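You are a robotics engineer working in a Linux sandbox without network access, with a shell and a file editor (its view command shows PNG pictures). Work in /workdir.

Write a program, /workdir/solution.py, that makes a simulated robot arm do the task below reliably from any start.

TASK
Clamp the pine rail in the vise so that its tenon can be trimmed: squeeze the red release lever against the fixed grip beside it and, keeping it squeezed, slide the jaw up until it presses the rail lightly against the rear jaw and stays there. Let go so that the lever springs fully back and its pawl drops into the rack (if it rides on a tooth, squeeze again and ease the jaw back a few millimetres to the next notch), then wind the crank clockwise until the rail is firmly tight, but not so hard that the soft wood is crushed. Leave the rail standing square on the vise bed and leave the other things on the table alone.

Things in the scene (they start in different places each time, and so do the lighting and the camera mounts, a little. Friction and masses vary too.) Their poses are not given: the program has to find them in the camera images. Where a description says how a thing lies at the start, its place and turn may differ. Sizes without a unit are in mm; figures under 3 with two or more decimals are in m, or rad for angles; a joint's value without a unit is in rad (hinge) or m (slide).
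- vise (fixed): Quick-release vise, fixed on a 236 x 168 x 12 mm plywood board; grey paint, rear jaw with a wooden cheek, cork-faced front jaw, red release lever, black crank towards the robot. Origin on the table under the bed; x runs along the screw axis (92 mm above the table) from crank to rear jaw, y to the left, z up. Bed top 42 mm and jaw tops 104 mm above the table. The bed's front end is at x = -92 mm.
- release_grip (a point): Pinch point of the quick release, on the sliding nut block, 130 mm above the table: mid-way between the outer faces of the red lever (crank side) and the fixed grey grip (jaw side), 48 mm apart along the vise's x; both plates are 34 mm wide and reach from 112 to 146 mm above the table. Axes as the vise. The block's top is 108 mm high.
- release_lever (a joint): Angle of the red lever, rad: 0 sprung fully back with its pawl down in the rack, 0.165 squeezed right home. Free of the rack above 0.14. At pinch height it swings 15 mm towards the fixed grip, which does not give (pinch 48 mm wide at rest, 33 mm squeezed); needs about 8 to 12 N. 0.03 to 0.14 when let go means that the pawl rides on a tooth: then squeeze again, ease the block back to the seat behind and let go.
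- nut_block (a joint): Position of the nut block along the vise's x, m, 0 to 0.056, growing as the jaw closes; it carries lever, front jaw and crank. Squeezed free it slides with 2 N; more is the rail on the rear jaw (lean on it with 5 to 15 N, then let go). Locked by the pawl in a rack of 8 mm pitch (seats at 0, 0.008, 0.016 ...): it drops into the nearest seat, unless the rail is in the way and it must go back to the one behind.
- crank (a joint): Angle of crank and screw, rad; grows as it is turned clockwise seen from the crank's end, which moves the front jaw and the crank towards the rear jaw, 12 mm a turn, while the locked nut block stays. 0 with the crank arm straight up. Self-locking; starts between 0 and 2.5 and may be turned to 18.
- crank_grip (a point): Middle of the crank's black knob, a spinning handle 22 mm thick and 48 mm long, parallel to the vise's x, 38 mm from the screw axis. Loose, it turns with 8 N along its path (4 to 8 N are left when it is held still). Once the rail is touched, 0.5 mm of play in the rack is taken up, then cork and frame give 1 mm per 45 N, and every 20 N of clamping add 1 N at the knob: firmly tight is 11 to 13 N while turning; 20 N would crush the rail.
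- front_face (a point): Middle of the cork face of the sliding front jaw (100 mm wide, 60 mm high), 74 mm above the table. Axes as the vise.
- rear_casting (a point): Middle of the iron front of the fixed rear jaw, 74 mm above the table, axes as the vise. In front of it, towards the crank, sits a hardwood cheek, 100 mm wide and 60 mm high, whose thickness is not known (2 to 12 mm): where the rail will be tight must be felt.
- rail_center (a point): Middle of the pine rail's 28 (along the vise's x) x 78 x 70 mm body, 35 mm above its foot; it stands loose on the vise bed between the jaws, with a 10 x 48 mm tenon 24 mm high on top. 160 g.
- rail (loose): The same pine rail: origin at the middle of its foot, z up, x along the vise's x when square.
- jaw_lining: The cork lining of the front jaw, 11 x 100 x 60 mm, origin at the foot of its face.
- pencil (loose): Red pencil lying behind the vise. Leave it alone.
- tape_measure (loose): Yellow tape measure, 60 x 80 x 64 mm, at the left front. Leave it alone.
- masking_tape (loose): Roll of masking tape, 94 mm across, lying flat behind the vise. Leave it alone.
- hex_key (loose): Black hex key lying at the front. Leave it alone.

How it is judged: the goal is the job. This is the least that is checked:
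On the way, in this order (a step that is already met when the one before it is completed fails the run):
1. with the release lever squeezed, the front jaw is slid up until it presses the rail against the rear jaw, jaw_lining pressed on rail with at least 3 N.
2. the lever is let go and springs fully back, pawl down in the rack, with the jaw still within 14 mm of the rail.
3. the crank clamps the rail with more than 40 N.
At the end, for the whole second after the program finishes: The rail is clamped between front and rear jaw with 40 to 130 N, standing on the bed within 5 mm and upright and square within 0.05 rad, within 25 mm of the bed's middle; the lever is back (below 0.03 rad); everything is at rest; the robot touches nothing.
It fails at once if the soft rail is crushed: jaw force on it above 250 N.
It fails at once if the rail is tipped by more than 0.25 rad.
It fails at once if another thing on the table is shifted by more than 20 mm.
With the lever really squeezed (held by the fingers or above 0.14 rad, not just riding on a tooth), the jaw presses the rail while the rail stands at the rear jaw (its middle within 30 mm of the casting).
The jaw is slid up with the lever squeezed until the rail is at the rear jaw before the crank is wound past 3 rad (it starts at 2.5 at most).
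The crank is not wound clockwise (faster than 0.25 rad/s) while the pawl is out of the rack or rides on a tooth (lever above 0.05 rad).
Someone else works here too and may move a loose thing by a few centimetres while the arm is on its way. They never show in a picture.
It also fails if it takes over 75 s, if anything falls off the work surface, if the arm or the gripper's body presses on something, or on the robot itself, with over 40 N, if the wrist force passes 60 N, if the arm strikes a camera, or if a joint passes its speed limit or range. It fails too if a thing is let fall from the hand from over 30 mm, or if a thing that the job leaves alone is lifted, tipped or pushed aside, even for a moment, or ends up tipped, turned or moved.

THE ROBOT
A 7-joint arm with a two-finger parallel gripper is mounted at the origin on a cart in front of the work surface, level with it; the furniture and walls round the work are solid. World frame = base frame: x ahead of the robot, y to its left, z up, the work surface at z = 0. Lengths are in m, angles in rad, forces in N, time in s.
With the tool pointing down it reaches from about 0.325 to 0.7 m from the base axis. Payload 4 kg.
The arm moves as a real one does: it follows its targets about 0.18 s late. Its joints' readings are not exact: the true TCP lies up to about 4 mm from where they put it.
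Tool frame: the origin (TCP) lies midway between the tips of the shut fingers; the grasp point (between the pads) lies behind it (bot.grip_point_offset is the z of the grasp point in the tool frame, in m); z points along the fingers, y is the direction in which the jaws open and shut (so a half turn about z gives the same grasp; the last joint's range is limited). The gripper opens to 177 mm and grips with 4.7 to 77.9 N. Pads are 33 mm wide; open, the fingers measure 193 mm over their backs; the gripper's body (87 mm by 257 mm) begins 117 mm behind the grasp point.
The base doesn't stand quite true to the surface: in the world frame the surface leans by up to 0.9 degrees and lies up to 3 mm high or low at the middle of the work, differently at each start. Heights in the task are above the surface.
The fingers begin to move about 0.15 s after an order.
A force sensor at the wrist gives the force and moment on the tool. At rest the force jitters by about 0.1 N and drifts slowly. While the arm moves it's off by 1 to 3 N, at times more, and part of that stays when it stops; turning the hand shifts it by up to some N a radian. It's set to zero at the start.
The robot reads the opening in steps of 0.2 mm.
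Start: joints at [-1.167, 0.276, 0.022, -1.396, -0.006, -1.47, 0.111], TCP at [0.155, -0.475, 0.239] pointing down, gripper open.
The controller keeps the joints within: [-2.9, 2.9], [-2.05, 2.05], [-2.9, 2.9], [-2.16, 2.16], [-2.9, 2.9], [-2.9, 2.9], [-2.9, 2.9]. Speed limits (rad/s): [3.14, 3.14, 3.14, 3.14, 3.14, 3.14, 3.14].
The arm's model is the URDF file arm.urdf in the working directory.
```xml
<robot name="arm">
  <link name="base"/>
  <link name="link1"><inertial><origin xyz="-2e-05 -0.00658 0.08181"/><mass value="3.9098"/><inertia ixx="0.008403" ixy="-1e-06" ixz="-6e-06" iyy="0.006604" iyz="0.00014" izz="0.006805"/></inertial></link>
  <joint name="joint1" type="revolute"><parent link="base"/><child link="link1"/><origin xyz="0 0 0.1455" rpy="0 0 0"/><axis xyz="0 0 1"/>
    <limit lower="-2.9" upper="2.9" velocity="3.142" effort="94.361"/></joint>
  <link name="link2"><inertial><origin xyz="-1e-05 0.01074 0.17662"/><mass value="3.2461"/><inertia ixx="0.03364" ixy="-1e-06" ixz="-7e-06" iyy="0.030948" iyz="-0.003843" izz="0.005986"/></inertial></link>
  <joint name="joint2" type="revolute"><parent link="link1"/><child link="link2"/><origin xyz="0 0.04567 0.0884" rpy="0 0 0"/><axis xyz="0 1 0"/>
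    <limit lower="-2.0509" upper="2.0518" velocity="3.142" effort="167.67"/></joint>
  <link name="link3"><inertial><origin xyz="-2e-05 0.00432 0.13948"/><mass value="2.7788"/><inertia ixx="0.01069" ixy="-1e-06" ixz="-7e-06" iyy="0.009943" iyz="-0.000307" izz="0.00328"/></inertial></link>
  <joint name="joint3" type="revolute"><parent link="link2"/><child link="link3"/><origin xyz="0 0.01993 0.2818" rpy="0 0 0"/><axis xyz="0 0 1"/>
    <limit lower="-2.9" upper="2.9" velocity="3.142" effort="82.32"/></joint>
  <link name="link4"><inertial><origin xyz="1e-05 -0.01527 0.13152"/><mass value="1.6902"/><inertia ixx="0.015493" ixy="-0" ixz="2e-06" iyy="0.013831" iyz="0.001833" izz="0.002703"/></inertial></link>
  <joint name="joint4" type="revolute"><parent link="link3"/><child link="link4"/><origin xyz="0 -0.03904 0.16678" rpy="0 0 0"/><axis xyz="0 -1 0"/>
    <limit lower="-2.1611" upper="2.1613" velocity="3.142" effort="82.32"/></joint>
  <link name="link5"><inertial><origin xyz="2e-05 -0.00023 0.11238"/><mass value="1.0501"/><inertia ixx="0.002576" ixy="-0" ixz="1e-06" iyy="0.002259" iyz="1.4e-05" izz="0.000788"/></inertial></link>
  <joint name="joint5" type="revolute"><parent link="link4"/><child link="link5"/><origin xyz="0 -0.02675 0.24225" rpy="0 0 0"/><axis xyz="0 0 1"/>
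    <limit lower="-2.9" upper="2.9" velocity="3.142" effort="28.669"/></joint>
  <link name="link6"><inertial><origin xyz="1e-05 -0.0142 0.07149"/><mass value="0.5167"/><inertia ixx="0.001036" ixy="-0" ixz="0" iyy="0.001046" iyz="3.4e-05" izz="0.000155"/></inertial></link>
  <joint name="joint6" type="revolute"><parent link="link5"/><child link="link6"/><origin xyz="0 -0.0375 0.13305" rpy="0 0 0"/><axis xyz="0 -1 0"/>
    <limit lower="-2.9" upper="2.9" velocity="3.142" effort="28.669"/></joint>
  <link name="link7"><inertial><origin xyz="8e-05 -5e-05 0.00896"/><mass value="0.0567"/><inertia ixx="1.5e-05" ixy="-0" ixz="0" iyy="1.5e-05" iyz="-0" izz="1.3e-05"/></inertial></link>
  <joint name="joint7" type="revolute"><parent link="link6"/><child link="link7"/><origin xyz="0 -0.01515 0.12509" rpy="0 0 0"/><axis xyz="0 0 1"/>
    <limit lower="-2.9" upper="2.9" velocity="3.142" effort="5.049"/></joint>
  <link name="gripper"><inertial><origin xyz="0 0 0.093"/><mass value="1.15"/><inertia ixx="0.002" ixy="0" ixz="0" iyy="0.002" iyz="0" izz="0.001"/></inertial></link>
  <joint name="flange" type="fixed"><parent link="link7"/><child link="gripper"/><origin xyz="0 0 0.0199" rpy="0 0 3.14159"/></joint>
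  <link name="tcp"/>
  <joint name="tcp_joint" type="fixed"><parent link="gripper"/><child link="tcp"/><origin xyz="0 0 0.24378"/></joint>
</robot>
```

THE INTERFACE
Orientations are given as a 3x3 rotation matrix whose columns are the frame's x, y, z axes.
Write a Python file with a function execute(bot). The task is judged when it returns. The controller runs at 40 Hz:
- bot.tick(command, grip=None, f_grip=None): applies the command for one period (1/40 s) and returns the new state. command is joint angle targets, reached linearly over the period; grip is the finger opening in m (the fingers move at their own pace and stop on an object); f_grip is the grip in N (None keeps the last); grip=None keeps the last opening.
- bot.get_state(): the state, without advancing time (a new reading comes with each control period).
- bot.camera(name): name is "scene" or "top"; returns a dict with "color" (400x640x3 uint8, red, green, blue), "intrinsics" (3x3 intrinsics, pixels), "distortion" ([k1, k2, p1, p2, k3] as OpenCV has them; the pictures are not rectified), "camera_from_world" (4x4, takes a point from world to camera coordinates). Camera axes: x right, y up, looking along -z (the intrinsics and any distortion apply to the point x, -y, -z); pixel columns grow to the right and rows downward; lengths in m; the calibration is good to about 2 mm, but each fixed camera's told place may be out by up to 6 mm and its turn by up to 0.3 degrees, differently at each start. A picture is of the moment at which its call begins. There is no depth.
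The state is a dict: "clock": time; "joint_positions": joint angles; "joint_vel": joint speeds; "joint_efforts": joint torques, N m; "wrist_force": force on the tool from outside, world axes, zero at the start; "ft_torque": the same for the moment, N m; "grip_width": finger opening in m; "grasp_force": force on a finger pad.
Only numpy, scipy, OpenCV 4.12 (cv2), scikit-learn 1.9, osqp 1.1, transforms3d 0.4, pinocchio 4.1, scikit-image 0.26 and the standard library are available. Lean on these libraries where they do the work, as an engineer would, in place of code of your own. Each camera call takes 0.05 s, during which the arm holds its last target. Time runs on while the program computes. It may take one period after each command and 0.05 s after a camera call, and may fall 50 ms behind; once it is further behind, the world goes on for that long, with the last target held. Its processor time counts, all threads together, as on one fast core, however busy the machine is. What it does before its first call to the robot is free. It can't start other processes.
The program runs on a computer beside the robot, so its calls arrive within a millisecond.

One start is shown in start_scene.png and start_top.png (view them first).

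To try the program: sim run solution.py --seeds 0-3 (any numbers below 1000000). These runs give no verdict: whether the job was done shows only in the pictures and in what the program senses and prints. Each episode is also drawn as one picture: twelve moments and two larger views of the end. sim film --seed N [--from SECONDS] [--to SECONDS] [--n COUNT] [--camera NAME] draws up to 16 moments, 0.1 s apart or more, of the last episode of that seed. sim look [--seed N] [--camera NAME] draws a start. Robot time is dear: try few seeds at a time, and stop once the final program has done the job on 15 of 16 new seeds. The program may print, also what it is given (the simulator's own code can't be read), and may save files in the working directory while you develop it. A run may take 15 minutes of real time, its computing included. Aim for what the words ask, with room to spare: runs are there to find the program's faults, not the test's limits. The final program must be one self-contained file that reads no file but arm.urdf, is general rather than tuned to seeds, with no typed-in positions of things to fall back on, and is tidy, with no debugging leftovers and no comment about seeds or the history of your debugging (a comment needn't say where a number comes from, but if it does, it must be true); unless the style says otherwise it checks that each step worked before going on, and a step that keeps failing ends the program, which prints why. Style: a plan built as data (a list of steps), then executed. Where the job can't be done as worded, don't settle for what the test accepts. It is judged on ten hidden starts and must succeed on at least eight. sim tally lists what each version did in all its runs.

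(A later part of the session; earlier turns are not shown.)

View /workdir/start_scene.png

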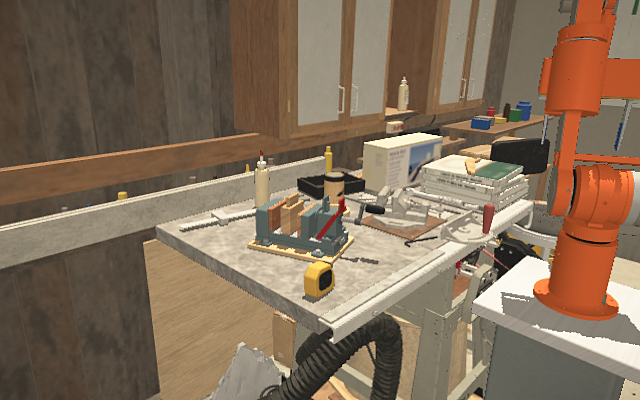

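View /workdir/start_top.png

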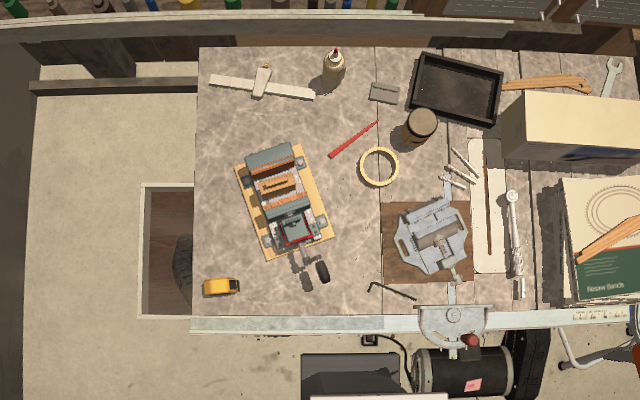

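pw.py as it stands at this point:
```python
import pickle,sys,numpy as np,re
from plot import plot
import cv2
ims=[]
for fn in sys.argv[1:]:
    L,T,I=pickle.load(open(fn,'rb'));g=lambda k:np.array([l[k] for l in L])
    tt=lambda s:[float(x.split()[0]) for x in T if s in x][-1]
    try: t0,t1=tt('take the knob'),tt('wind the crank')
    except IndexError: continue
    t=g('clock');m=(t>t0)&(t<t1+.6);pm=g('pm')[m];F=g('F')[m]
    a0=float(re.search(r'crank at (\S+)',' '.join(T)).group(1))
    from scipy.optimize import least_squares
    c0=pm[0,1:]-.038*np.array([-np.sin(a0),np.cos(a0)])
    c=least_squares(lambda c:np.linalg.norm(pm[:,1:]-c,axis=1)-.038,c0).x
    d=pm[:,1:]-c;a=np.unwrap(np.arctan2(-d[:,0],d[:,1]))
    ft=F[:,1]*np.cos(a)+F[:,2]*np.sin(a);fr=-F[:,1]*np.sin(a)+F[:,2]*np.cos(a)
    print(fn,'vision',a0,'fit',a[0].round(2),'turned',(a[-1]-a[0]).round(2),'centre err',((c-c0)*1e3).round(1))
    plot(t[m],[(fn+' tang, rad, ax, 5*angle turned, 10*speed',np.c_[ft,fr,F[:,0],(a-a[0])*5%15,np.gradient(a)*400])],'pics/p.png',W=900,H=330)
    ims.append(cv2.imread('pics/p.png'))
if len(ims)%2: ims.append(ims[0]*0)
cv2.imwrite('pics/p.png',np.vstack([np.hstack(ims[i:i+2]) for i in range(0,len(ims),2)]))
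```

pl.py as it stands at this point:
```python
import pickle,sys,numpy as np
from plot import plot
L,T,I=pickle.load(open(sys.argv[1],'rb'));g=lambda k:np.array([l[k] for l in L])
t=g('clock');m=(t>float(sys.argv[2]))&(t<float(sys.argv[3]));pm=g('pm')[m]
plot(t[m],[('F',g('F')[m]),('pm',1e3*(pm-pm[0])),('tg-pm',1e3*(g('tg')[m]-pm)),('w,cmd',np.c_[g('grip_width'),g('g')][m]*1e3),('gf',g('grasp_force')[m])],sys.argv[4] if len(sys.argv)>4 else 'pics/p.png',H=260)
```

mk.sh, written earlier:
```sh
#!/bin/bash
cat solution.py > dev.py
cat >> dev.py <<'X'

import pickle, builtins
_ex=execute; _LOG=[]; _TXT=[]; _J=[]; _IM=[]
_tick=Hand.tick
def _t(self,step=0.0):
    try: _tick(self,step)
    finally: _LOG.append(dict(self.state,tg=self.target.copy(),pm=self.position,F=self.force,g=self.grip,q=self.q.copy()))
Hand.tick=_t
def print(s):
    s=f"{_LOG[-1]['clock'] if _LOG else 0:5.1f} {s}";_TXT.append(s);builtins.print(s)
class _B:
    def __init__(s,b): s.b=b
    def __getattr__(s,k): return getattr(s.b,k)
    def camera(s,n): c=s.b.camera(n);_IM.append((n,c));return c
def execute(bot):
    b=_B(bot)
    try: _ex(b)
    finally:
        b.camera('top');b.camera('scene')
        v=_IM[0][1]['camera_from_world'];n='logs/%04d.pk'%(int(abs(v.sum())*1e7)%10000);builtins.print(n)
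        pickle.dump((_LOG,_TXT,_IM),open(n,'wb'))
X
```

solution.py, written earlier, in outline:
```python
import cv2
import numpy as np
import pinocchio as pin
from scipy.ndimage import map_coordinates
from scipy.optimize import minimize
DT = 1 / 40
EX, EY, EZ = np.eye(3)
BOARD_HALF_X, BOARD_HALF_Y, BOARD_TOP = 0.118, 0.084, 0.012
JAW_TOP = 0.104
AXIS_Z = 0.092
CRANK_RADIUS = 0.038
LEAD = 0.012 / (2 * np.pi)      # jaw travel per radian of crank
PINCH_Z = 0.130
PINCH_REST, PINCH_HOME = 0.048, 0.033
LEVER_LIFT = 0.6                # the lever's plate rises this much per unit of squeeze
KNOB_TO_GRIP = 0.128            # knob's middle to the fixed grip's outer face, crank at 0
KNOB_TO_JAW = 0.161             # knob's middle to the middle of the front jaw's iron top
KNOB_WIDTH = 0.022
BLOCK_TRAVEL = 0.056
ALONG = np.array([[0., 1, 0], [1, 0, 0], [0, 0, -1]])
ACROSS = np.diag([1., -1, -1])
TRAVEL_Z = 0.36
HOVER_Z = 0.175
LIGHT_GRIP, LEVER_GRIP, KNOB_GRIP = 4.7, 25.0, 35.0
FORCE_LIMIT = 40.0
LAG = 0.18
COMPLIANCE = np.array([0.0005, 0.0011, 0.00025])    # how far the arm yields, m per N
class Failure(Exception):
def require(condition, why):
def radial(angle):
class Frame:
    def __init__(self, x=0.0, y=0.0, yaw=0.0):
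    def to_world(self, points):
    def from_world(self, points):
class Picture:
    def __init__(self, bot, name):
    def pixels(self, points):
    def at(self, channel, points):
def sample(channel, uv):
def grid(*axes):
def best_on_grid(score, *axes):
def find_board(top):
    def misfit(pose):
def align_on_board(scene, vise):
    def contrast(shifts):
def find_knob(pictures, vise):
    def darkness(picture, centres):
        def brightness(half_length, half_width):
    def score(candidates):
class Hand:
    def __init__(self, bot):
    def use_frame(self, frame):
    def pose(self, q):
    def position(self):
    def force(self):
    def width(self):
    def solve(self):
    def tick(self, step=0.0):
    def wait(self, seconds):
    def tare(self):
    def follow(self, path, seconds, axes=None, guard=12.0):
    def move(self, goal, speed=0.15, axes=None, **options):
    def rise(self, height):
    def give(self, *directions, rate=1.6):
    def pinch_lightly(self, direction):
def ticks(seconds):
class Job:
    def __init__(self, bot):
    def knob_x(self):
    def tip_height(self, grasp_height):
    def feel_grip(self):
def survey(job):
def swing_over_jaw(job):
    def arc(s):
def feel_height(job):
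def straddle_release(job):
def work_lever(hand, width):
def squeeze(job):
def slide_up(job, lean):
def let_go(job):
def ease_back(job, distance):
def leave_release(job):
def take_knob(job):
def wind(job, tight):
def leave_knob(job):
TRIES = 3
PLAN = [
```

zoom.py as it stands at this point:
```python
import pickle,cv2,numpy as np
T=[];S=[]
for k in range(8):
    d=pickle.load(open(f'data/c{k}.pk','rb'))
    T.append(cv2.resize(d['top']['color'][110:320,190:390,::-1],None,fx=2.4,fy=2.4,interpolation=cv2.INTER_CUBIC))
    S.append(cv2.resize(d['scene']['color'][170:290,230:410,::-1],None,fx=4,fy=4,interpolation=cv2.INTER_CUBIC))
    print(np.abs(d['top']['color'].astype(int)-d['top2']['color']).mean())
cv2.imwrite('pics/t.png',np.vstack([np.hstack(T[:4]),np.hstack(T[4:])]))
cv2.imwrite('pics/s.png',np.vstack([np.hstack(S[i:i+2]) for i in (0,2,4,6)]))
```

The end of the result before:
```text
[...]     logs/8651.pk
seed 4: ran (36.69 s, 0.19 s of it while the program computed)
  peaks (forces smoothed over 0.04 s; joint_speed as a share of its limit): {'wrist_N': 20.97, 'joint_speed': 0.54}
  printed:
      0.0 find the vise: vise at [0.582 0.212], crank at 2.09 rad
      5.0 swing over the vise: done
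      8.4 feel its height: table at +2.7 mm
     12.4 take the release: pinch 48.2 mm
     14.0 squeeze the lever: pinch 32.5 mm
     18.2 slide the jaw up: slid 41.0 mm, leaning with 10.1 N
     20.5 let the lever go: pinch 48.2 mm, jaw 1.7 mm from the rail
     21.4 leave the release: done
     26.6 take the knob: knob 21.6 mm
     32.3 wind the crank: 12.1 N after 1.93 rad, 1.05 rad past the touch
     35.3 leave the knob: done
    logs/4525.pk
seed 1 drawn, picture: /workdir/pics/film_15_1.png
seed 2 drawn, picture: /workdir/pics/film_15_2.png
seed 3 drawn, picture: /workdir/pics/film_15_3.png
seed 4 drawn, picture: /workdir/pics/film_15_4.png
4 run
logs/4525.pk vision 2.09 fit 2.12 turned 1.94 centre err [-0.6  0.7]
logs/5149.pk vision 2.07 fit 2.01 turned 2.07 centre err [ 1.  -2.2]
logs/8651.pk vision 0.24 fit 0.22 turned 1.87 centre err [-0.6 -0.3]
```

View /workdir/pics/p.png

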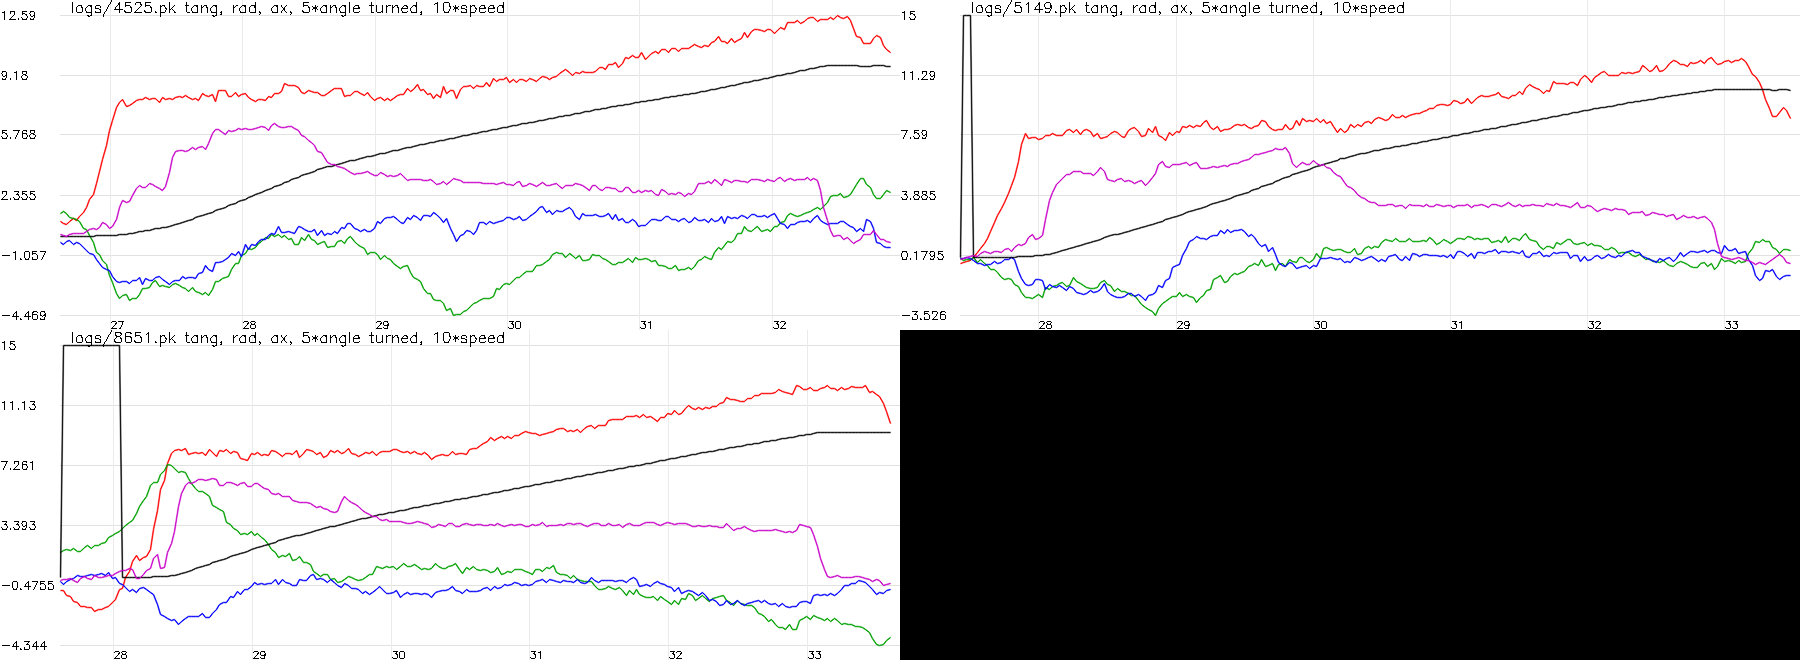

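```bash
cd /workdir; sed -i 's/^ALONG = .*/ALONG = np.array([[0., -1, 0], [-1, 0, 0], [0, 0, -1]])/' solution.py
cat > pe.py <<'E'
import pickle,sys,numpy as np,cv2
import solution as S
class B:
    def __init__(s,c): s.c=c
    def camera(s,n): return s.c
def rect(c,v):
    P=S.Picture(B(c),'top');G=S.grid(np.arange(.12,-.22,-.0008),np.arange(.09,-.09,-.0008),[.108])[:,:,0]
    return cv2.remap(c['color'][...,::-1],P.pixels(v.to_world(G)).astype(np.float32),None,cv2.INTER_CUBIC)
cols=[]
for fn in sys.argv[1:]:
    L,T,I=pickle.load(open(fn,'rb'));tops=[c for n,c in I if n=='top'];v=S.find_board(S.Picture(B(tops[0]),'top'))
    im=np.vstack([rect(tops[0],v),rect(tops[-1],v)]);cv2.putText(im,fn[5:9],(2,14),0,.5,(255,0,0));cols.append(im)
while len(cols)>8 and len(cols)%8: cols.append(cols[0]*0)
cv2.imwrite('pics/t.png',np.vstack([np.hstack(cols[i:i+8]) for i in range(0,len(cols),8)]))
E
./mk.sh; sim run dev.py --seeds 1,5,6,7; python pe.py logs/*.pk; python pw.py logs/*.pk
```

View /workdir/pics/t.png

View /workdir/pics/p.png

```text
seed 1: ran (35.7 s, 0.2 s of it while the program computed)
  peaks (forces smoothed over 0.04 s; joint_speed as a share of its limit): {'wrist_N': 15.29, 'joint_speed': 0.57}
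  printed:
      0.0 find the vise: vise at [0.606 0.28 ], crank at 0.78 rad
      5.0 swing over the vise: done
      8.8 feel its height: table at -0.7 mm
     12.1 take the release: pinch 48.2 mm
     13.7 squeeze the lever: pinch 32.4 mm
     18.0 slide the jaw up: slid 41.3 mm, leaning with 10.3 N
     20.9 let the lever go: pinch 48.2 mm, jaw 0.5 mm from the rail
     21.8 leave the release: done
     27.4 take the knob: knob 21.5 mm
     31.4 wind the crank: 12.0 N after 1.11 rad, 0.85 rad past the touch
     34.3 leave the knob: done
    logs/6896.pk
seed 5: ran (35.63 s, 0.21 s of it while the program computed)
  peaks (forces smoothed over 0.04 s; joint_speed as a share of its limit): {'wrist_N': 18.64, 'joint_speed': 0.58}
  printed:
      0.0 find the vise: vise at [0.599 0.146], crank at 2.17 rad
      5.1 swing over the vise: done
      9.0 feel its height: table at -1.8 mm
     13.1 take the release: pinch 48.0 mm
     14.6 squeeze the lever: pinch 32.2 mm
     18.3 slide the jaw up: slid 31.9 mm, leaning with 10.1 N
     21.0 let the lever go: pinch 48.0 mm, jaw 0.8 mm from the rail
     21.9 leave the release: done
     27.1 take the knob: knob 21.6 mm
     31.1 wind the crank: 12.0 N after 1.18 rad, 0.77 rad past the touch
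     34.2 leave the knob: done
    logs/5706.pk
seed 6: ran (34.19 s, 0.19 s of it while the program computed)
  peaks (forces smoothed over 0.04 s; joint_speed as a share of its limit): {'wrist_N': 20.05, 'joint_speed': 0.58}
  printed:
      0.0 find the vise: vise at [0.582 0.19 ], crank at 0.75 rad
      5.0 swing over the vise: done
      8.4 feel its height: table at +2.4 mm
     11.7 take the release: pinch 48.2 mm
     13.3 squeeze the lever: pinch 32.4 mm
     17.5 slide the jaw up: slid 41.2 mm, leaning with 10.3 N
     20.3 let the lever go: pinch 48.0 mm, jaw 0.4 mm from the rail
     21.2 leave the release: done
     26.0 take the knob: knob 21.6 mm
     29.9 wind the crank: 12.0 N after 1.08 rad, 0.86 rad past the touch
     32.8 leave the knob: done
    logs/0322.pk
seed 7: ran (36.18 s, 0.21 s of it while the program computed)
  peaks (forces smoothed over 0.04 s; joint_speed as a share of its limit): {'wrist_N': 13.48, 'joint_speed': 0.56}
  printed:
      0.0 find the vise: vise at [0.605 0.264], crank at 1.33 rad
      5.1 swing over the vise: done
      8.6 feel its height: table at +1.6 mm
     11.8 take the release: pinch 48.2 mm
     13.4 squeeze the lever: pinch 32.1 mm
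     17.8 slide the jaw up: slid 42.1 mm, leaning with 10.0 N
     20.6 let the lever go: pinch 48.2 mm, jaw 2.0 mm from the rail
     21.5 leave the release: done
     26.6 take the knob: knob 21.5 mm
     31.6 wind the crank: 12.0 N after 1.77 rad, 0.74 rad past the touch
     34.8 leave the knob: done
    logs/1254.pk
seed 1 drawn, picture: /workdir/pics/film_19_1.png
seed 5 drawn, picture: /workdir/pics/film_19_5.png
seed 6 drawn, picture: /workdir/pics/film_19_6.png
seed 7 drawn, picture: /workdir/pics/film_19_7.png
4 run
logs/0322.pk vision 0.75 fit 0.76 turned 1.11 centre err [0.4 0. ]
logs/1254.pk vision 1.33 fit 1.21 turned 1.93 centre err [-1.1 -4.3]
logs/4525.pk vision 2.09 fit 2.12 turned 1.94 centre err [-0.6  0.7]
logs/5149.pk vision 2.07 fit 2.01 turned 2.07 centre err [ 1.  -2.2]
logs/5706.pk vision 2.17 fit 2.16 turned 1.2 centre err [ 0.  -0.3]
logs/6896.pk vision 0.78 fit 0.73 turned 1.17 centre err [-1.1 -1.3]
logs/8651.pk vision 0.24 fit 0.22 turned 1.87 centre err [-0.6 -0.3]
```

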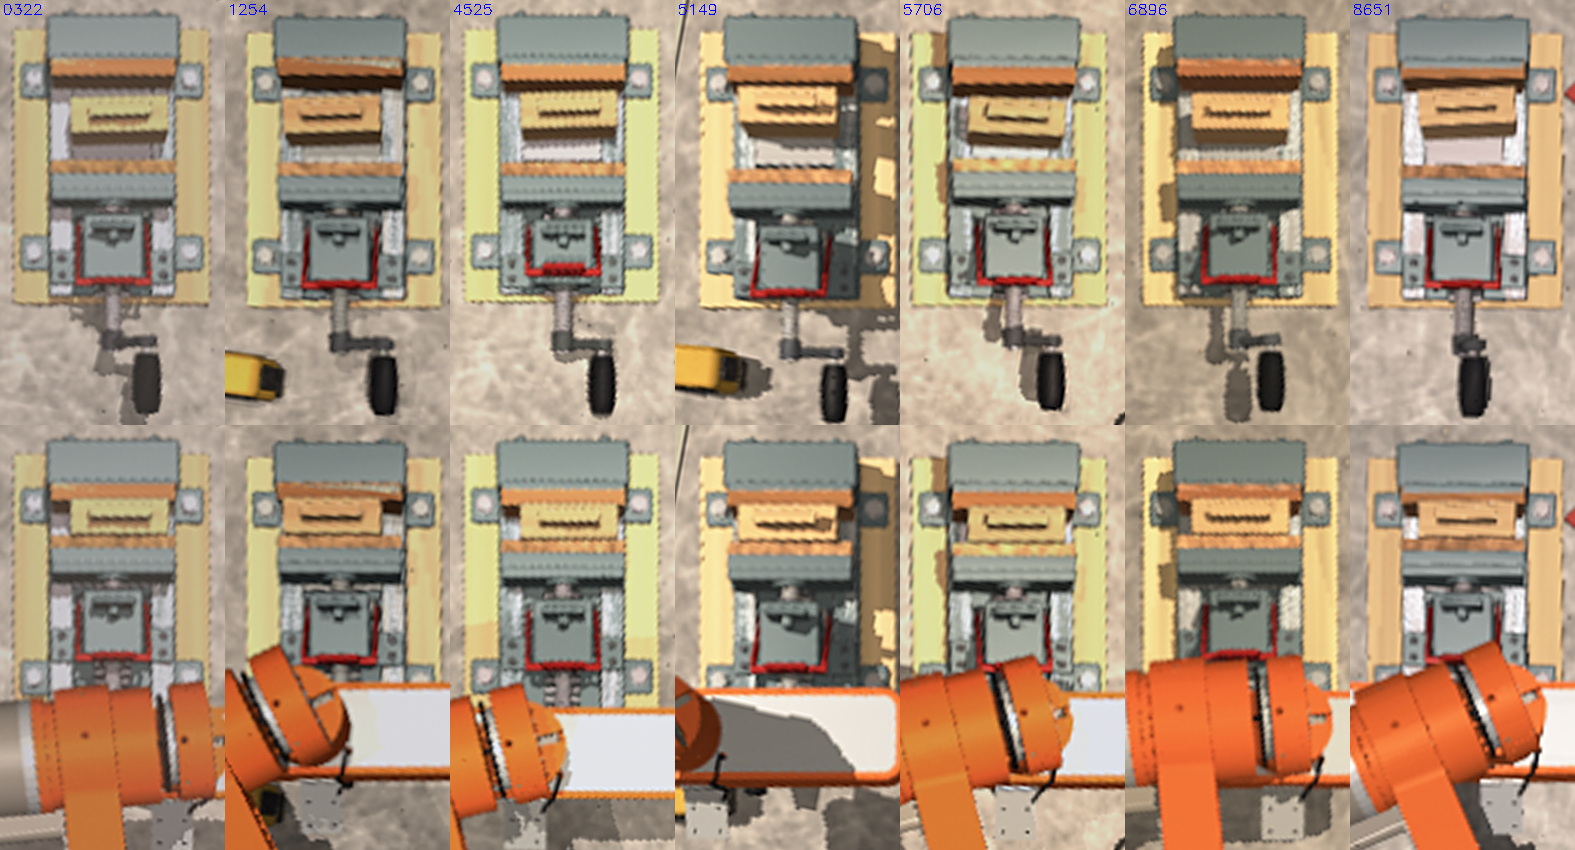

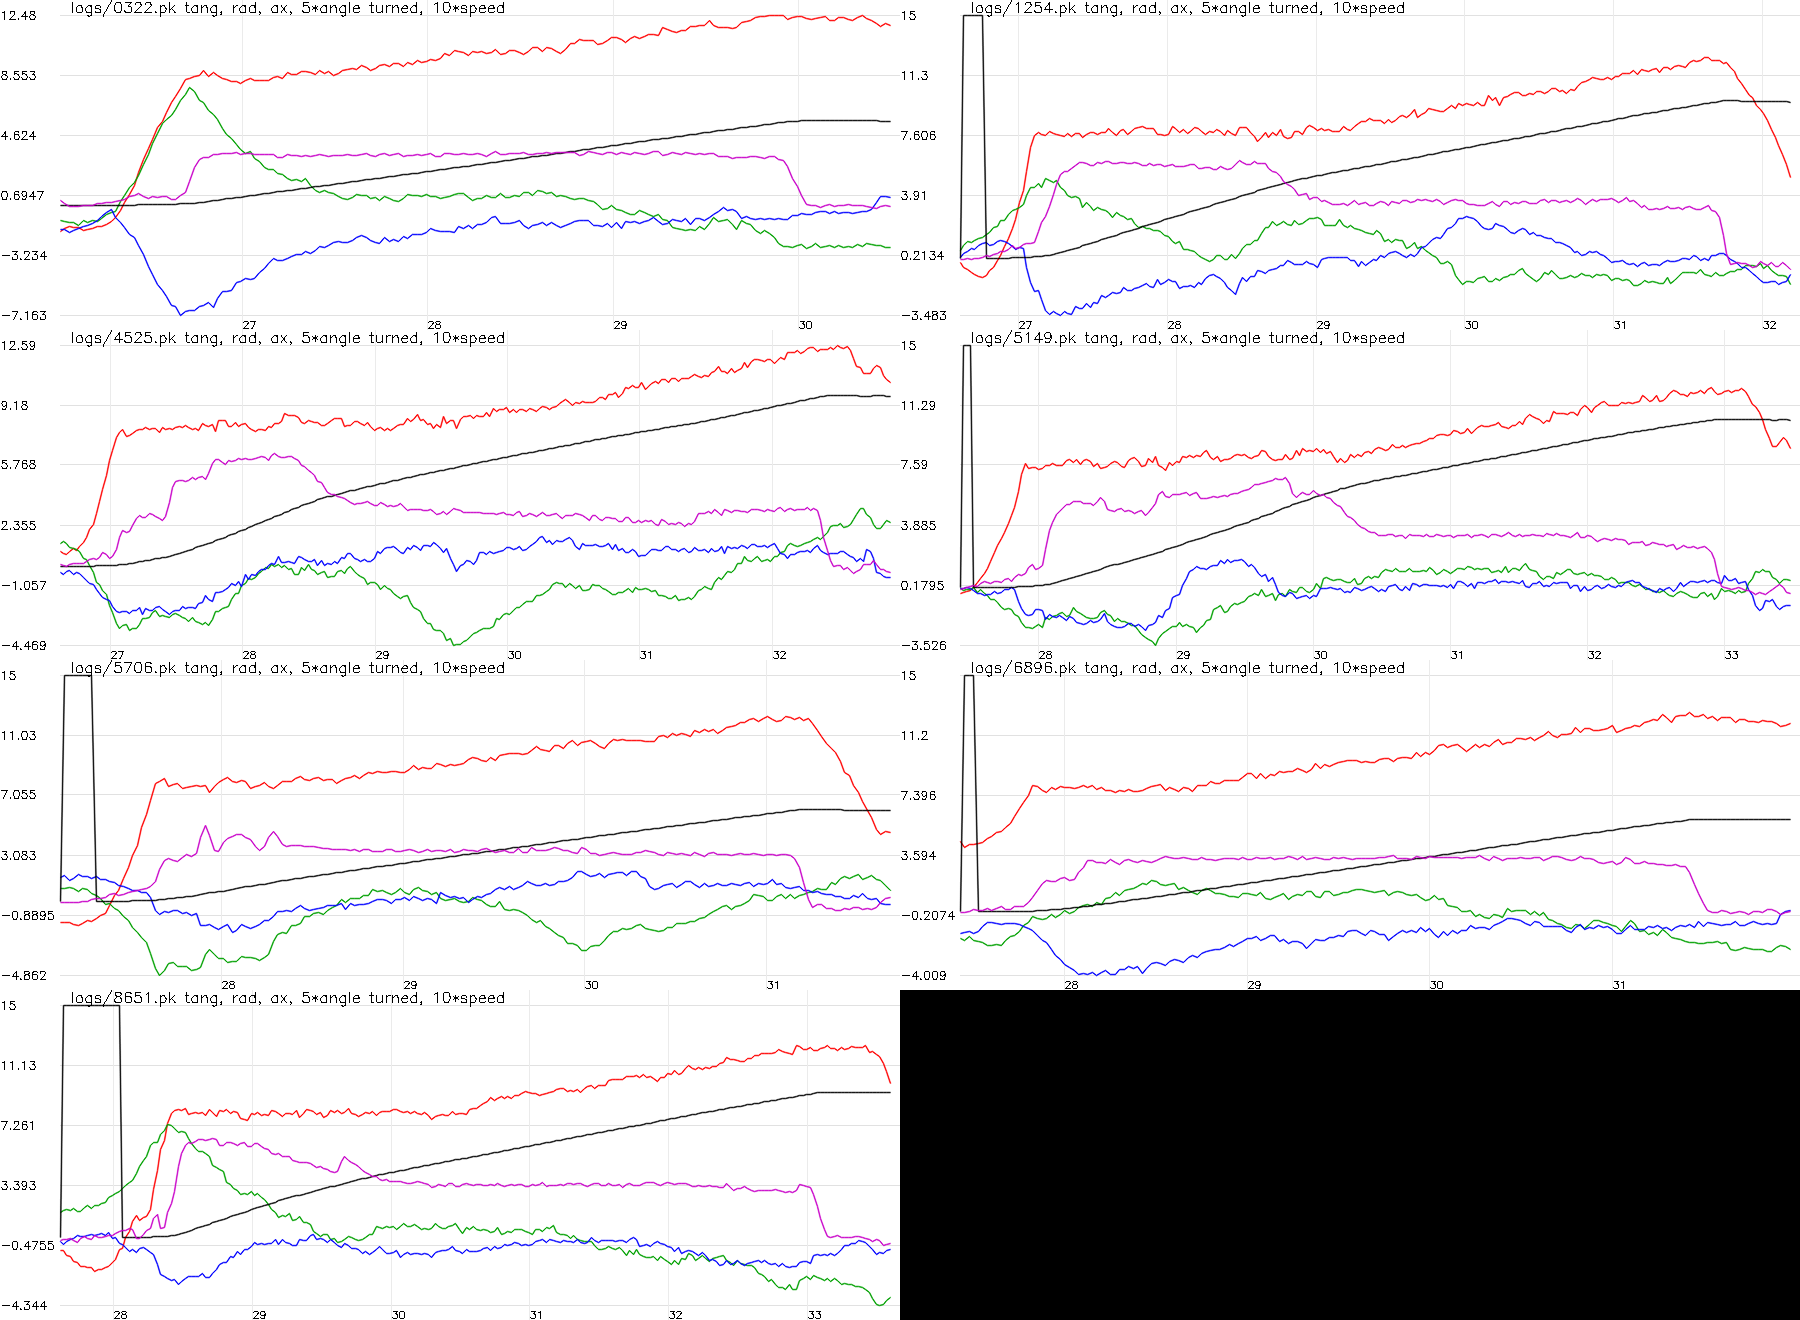

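```bash
cd /workdir; cat > pd.py <<'E'
import pickle,sys,numpy as np,cv2
o=[]
for fn in sys.argv[1:]:
    L,T,I=pickle.load(open(fn,'rb'));tops=[c['color'] for n,c in I if n=='top']
    a,b=[cv2.cvtColor(x[80:330,180:450],cv2.COLOR_RGB2GRAY) for x in(tops[0],tops[-1])]
    im=cv2.resize(np.dstack([b,b,a]),None,fx=1.6,fy=1.6);cv2.putText(im,fn[5:9],(2,14),0,.5,(255,0,0));o.append(im)
while len(o)%4:o.append(o[0]*0)
cv2.imwrite('pics/s.png',np.vstack([np.hstack(o[i:i+4]) for i in range(0,len(o),4)]))
E
python pd.py logs/*.pk; python pl.py logs/4525.pk 6 22; cat solution.py | sed -n 170,420p
```

View /workdir/pics/s.png

View /workdir/pics/p.png

```text
            outline += [s * half_length * EX + w * across for s in (-1, 1) for w in (-0.004, 0, 0.004)]
            return picture.at(picture.bright, vise.to_world(centres[:, None] + outline)).mean(1)

        return brightness(0.027, 0.014) - brightness(0.021, 0.007)

    def score(candidates):
        centres = candidates[:, :1] * EX + AXIS_Z * EZ + CRANK_RADIUS * radial(candidates[:, 1])
        return np.mean([darkness(picture, centres) for picture in pictures], axis=0)

    (x, angle), _ = best_on_grid(score, np.arange(-0.215, -0.13, 0.003), np.arange(-0.3, 2.9, 0.08))
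    (x, angle), contrast = best_on_grid(score, x + np.linspace(-0.004, 0.004, 17),
                                        angle + np.linspace(-0.12, 0.12, 25))
    require(contrast > 0.4, "the crank's knob is not to be seen")
    return x, angle


# ---------------------------------------------------------------- moving

class Hand:
    """Position control of the finger tips, with the wrist force, in a frame on the table."""

    def __init__(self, bot):
        self.bot = bot
        self.model = pin.buildModelFromUrdf("arm.urdf")
        self.data = self.model.createData()
        self.tcp = self.model.getFrameId("tcp")
        self.state = bot.get_state()
        self.q = np.array(self.state["joint_positions"])
        self.grip, self.grip_force = self.width, LIGHT_GRIP
        self.bias = np.zeros(3)
        self.use_frame(Frame())

    def use_frame(self, frame):
        self.frame = frame
        self.target, self.axes = self.pose(self.q)

    def pose(self, q):
        pin.framesForwardKinematics(self.model, self.data, q)
        pose = self.data.oMf[self.tcp]
        return self.frame.from_world(pose.translation), self.frame.axes.T @ pose.rotation

    @property
    def position(self):
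        return self.pose(np.asarray(self.state["joint_positions"]))[0]

    @property
    def force(self):
        return (self.state["wrist_force"] - self.bias) @ self.frame.axes

    @property
    def width(self):
        return self.state["grip_width"]

    def solve(self):
        """Joints for the target pose; the spare freedom keeps the elbow upright."""
        q = self.q.copy()
        q[2] *= 0.98
        for _ in range(4):
            position, axes = self.pose(q)
            error = np.r_[self.frame.axes @ (self.target - position),
                          self.frame.axes @ pin.log3(self.axes @ axes.T)]
            jacobian = pin.computeFrameJacobian(self.model, self.data, q, self.tcp, pin.LOCAL_WORLD_ALIGNED)
            q += jacobian.T @ np.linalg.solve(jacobian @ jacobian.T + 1e-5 * np.eye(6), error)
        within = np.all(abs(q) < self.model.upperPositionLimit - 0.02) and abs(q - self.q).max() < 2.8 * DT
        require(within and np.linalg.norm(error) < 1e-3, "the arm cannot follow its path")
        return q

    def tick(self, step=0.0):
        self.target = self.target + step
        self.q = self.solve()
        self.state = self.bot.tick(self.q, grip=float(self.grip), f_grip=self.grip_force)
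        require(np.linalg.norm(self.force) < FORCE_LIMIT, "too much force on the wrist")

    def wait(self, seconds):
        for _ in ticks(seconds):
            self.tick()

    def tare(self):
        """Come to rest, touching nothing, and zero the force."""
        self.wait(0.3)
        readings = []
        for _ in ticks(0.2):
            self.tick()
            readings.append(self.state["wrist_force"])
        self.bias = np.mean(readings, axis=0)

    def follow(self, path, seconds, axes=None, guard=12.0):
        """Move smoothly along path(0..1), turning to axes; stop short of pressing on anything."""
        start = self.axes
        turn = np.zeros(3) if axes is None else pin.log3(axes @ start.T)
        for t in np.linspace(0, 1, len(ticks(seconds)) + 1)[1:]:
            s = t ** 3 * (10 - 15 * t + 6 * t * t)
            self.target, self.axes = path(s), pin.exp3(s * turn) @ start
            self.tick()
            if np.linalg.norm(self.force) > guard:
                self.target = self.position
                self.tick()
                raise Failure("the hand met something on its way")

    def move(self, goal, speed=0.15, axes=None, **options):
        start, goal = self.target, np.asarray(goal, float)
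        turn = 0 if axes is None else np.linalg.norm(pin.log3(axes @ self.axes.T))
        seconds = max(0.5, np.linalg.norm(goal - start) / speed, turn / 1.0)
        self.follow(lambda s: start + s * (goal - start), seconds, axes, **options)

    def rise(self, height):
        self.move([*self.target[:2], height])

    def give(self, *directions, rate=1.6):
        """One period's step that lets the force in these directions die away."""
        force = sum((self.force @ direction) * direction for direction in directions)
        return np.clip(rate * COMPLIANCE * force, -0.02, 0.02) * DT

    def pinch_lightly(self, direction):
        """Shut the fingers with the least force, centring them on what lies between; return its width."""
        self.grip_force = LIGHT_GRIP
        self.grip = self.width
        widths = []
        for _ in ticks(5):
            self.grip = max(self.grip - 0.05 * DT, self.width - 0.015, 0)
            self.tick(self.give(direction, rate=2.2))
            widths = widths[-9:] + [self.width]
            shut = self.width - self.grip > 0.014 and np.ptp(widths) < 0.0003
            if shut and abs(self.force @ direction) < 1.0:
                return self.width
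        raise Failure("the fingers did not settle on anything")


def ticks(seconds):
    return range(round(seconds / DT))


# ---------------------------------------------------------------- the steps

class Job:
    """What the steps share: the hand and what is known of the vise so far."""

    def __init__(self, bot):
        self.bot = bot
        self.hand = Hand(bot)
        self.vise = None
        self.crank = None       # crank angle
        self.grip_x = None      # outer face of the fixed grip
        self.pressed_x = None   # grip_x with the jaw pressing the rail
        self.table_z = 0.0      # the table's height as the arm feels it

    @property
    def knob_x(self):
        return self.grip_x - KNOB_TO_GRIP + LEAD * self.crank

    def tip_height(self, grasp_height):
        return self.table_z + grasp_height + self.bot.grip_point_offset

    def feel_grip(self):
        """With a finger on the fixed grip, note where it is."""
        self.grip_x = self.hand.position[0] + self.hand.width / 2


def survey(job):
    top, scene = Picture(job.bot, "top"), Picture(job.bot, "scene")
    job.vise = find_board(top)
    align_on_board(scene, job.vise)
    knob_x, job.crank = find_knob([top, scene], job.vise)
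    job.grip_x = knob_x + KNOB_TO_GRIP - LEAD * job.crank
    job.hand.use_frame(job.vise)
    return f"vise at {job.vise.origin[:2].round(3)}, crank at {job.crank:.2f} rad"


def swing_over_jaw(job):
    """Rise clear of the clutter and swing round the base to above the front jaw."""
    hand = job.hand
    hand.grip = 0.0
    hand.rise(TRAVEL_Z)
    above = np.array([job.knob_x + KNOB_TO_JAW, 0, TRAVEL_Z])
    start, goal = (complex(*job.vise.to_world(p)[:2]) for p in (hand.target, above))

    def arc(s):
        point = start * (goal / start) ** s
        return job.vise.from_world(np.array([point.real, point.imag, TRAVEL_Z]))

    hand.follow(arc, 3.0, ALONG)
    hand.move([*above[:2], HOVER_Z], speed=0.2)


def feel_height(job):
    """Touch the top of the front jaw with the shut fingers."""
    hand = job.hand
    hand.move([*hand.target[:2], JAW_TOP + 0.012], speed=0.08)
    hand.tare()
    while hand.force[2] < 4.0:
        require(hand.target[2] > JAW_TOP - 0.014, "the jaw's top is not where it was seen")
        hand.tick(-0.008 * DT * EZ)
    job.table_z = hand.position[2] - JAW_TOP
    hand.target = hand.position + 0.001 * EZ
    hand.follow(lambda s, p=hand.target: p + s * (HOVER_Z - p[2]) * EZ, 0.7, guard=FORCE_LIMIT)
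    return f"table at {job.table_z * 1000:+.1f} mm"


def straddle_release(job):
    hand = job.hand
    hand.grip = PINCH_REST + 0.034
    x = job.grip_x - PINCH_REST / 2
    hand.move([x, 0, HOVER_Z], speed=0.1)
    hand.wait(0.2)
    hand.move([x, 0, job.tip_height(PINCH_Z + 0.002)], speed=0.06)
    hand.tare()
    width = hand.pinch_lightly(EX)
    require(PINCH_HOME - 0.002 < width < PINCH_REST + 0.003, "the lever and grip are not between the fingers")
    job.feel_grip()
    return f"pinch {width * 1000:.1f} mm"


def work_lever(hand, width):
    """Bring the fingers to a width, one staying at the fixed grip and one following the lever's arc."""
    hand.grip = hand.width
    hand.wait(0.15)
    hand.grip_force = LEVER_GRIP
    count = len(ticks(max(abs(width - hand.grip) / 0.018, 0.2)))
    change = (width - hand.grip) / count
    for _ in range(count):
        hand.grip += change
        hand.tick(-change * (EX / 2 + LEVER_LIFT * EZ) + hand.give(EX))


def squeeze(job):
    hand = job.hand
    work_lever(hand, PINCH_HOME)
    hand.grip = PINCH_HOME - 0.01
    for _ in ticks(0.6):
        hand.tick(hand.give(EX))
    require(abs(hand.width - PINCH_HOME) < 0.003, f"the lever is not home (pinch {hand.width * 1000:.1f} mm)")
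    job.feel_grip()
    return f"pinch {hand.width * 1000:.1f} mm"


def slide_up(job, lean):
    """Push the squeezed block until the jaw has the rail against the rear jaw and stays there."""
    hand = job.hand
    start = hand.position[0]
    recent = []
    while True:
        require(hand.target[0] - start < BLOCK_TRAVEL + 0.004, "the jaw never met the rail")
        push = -hand.force[0]
        speed = min(0.012, 0.0015 * (lean - push))
        hand.tick(speed * DT * EX + hand.give(EY, EZ))
        recent = recent[-23:] + [(hand.position[0], push)]
        places, pushes = np.transpose(recent)
        if len(recent) == 24 and np.ptp(places) < 0.0003 and pushes.min() > 0.7 * lean:
            break
    require(hand.width < PINCH_HOME + 0.003, "the lever slipped")
    job.feel_grip()
```

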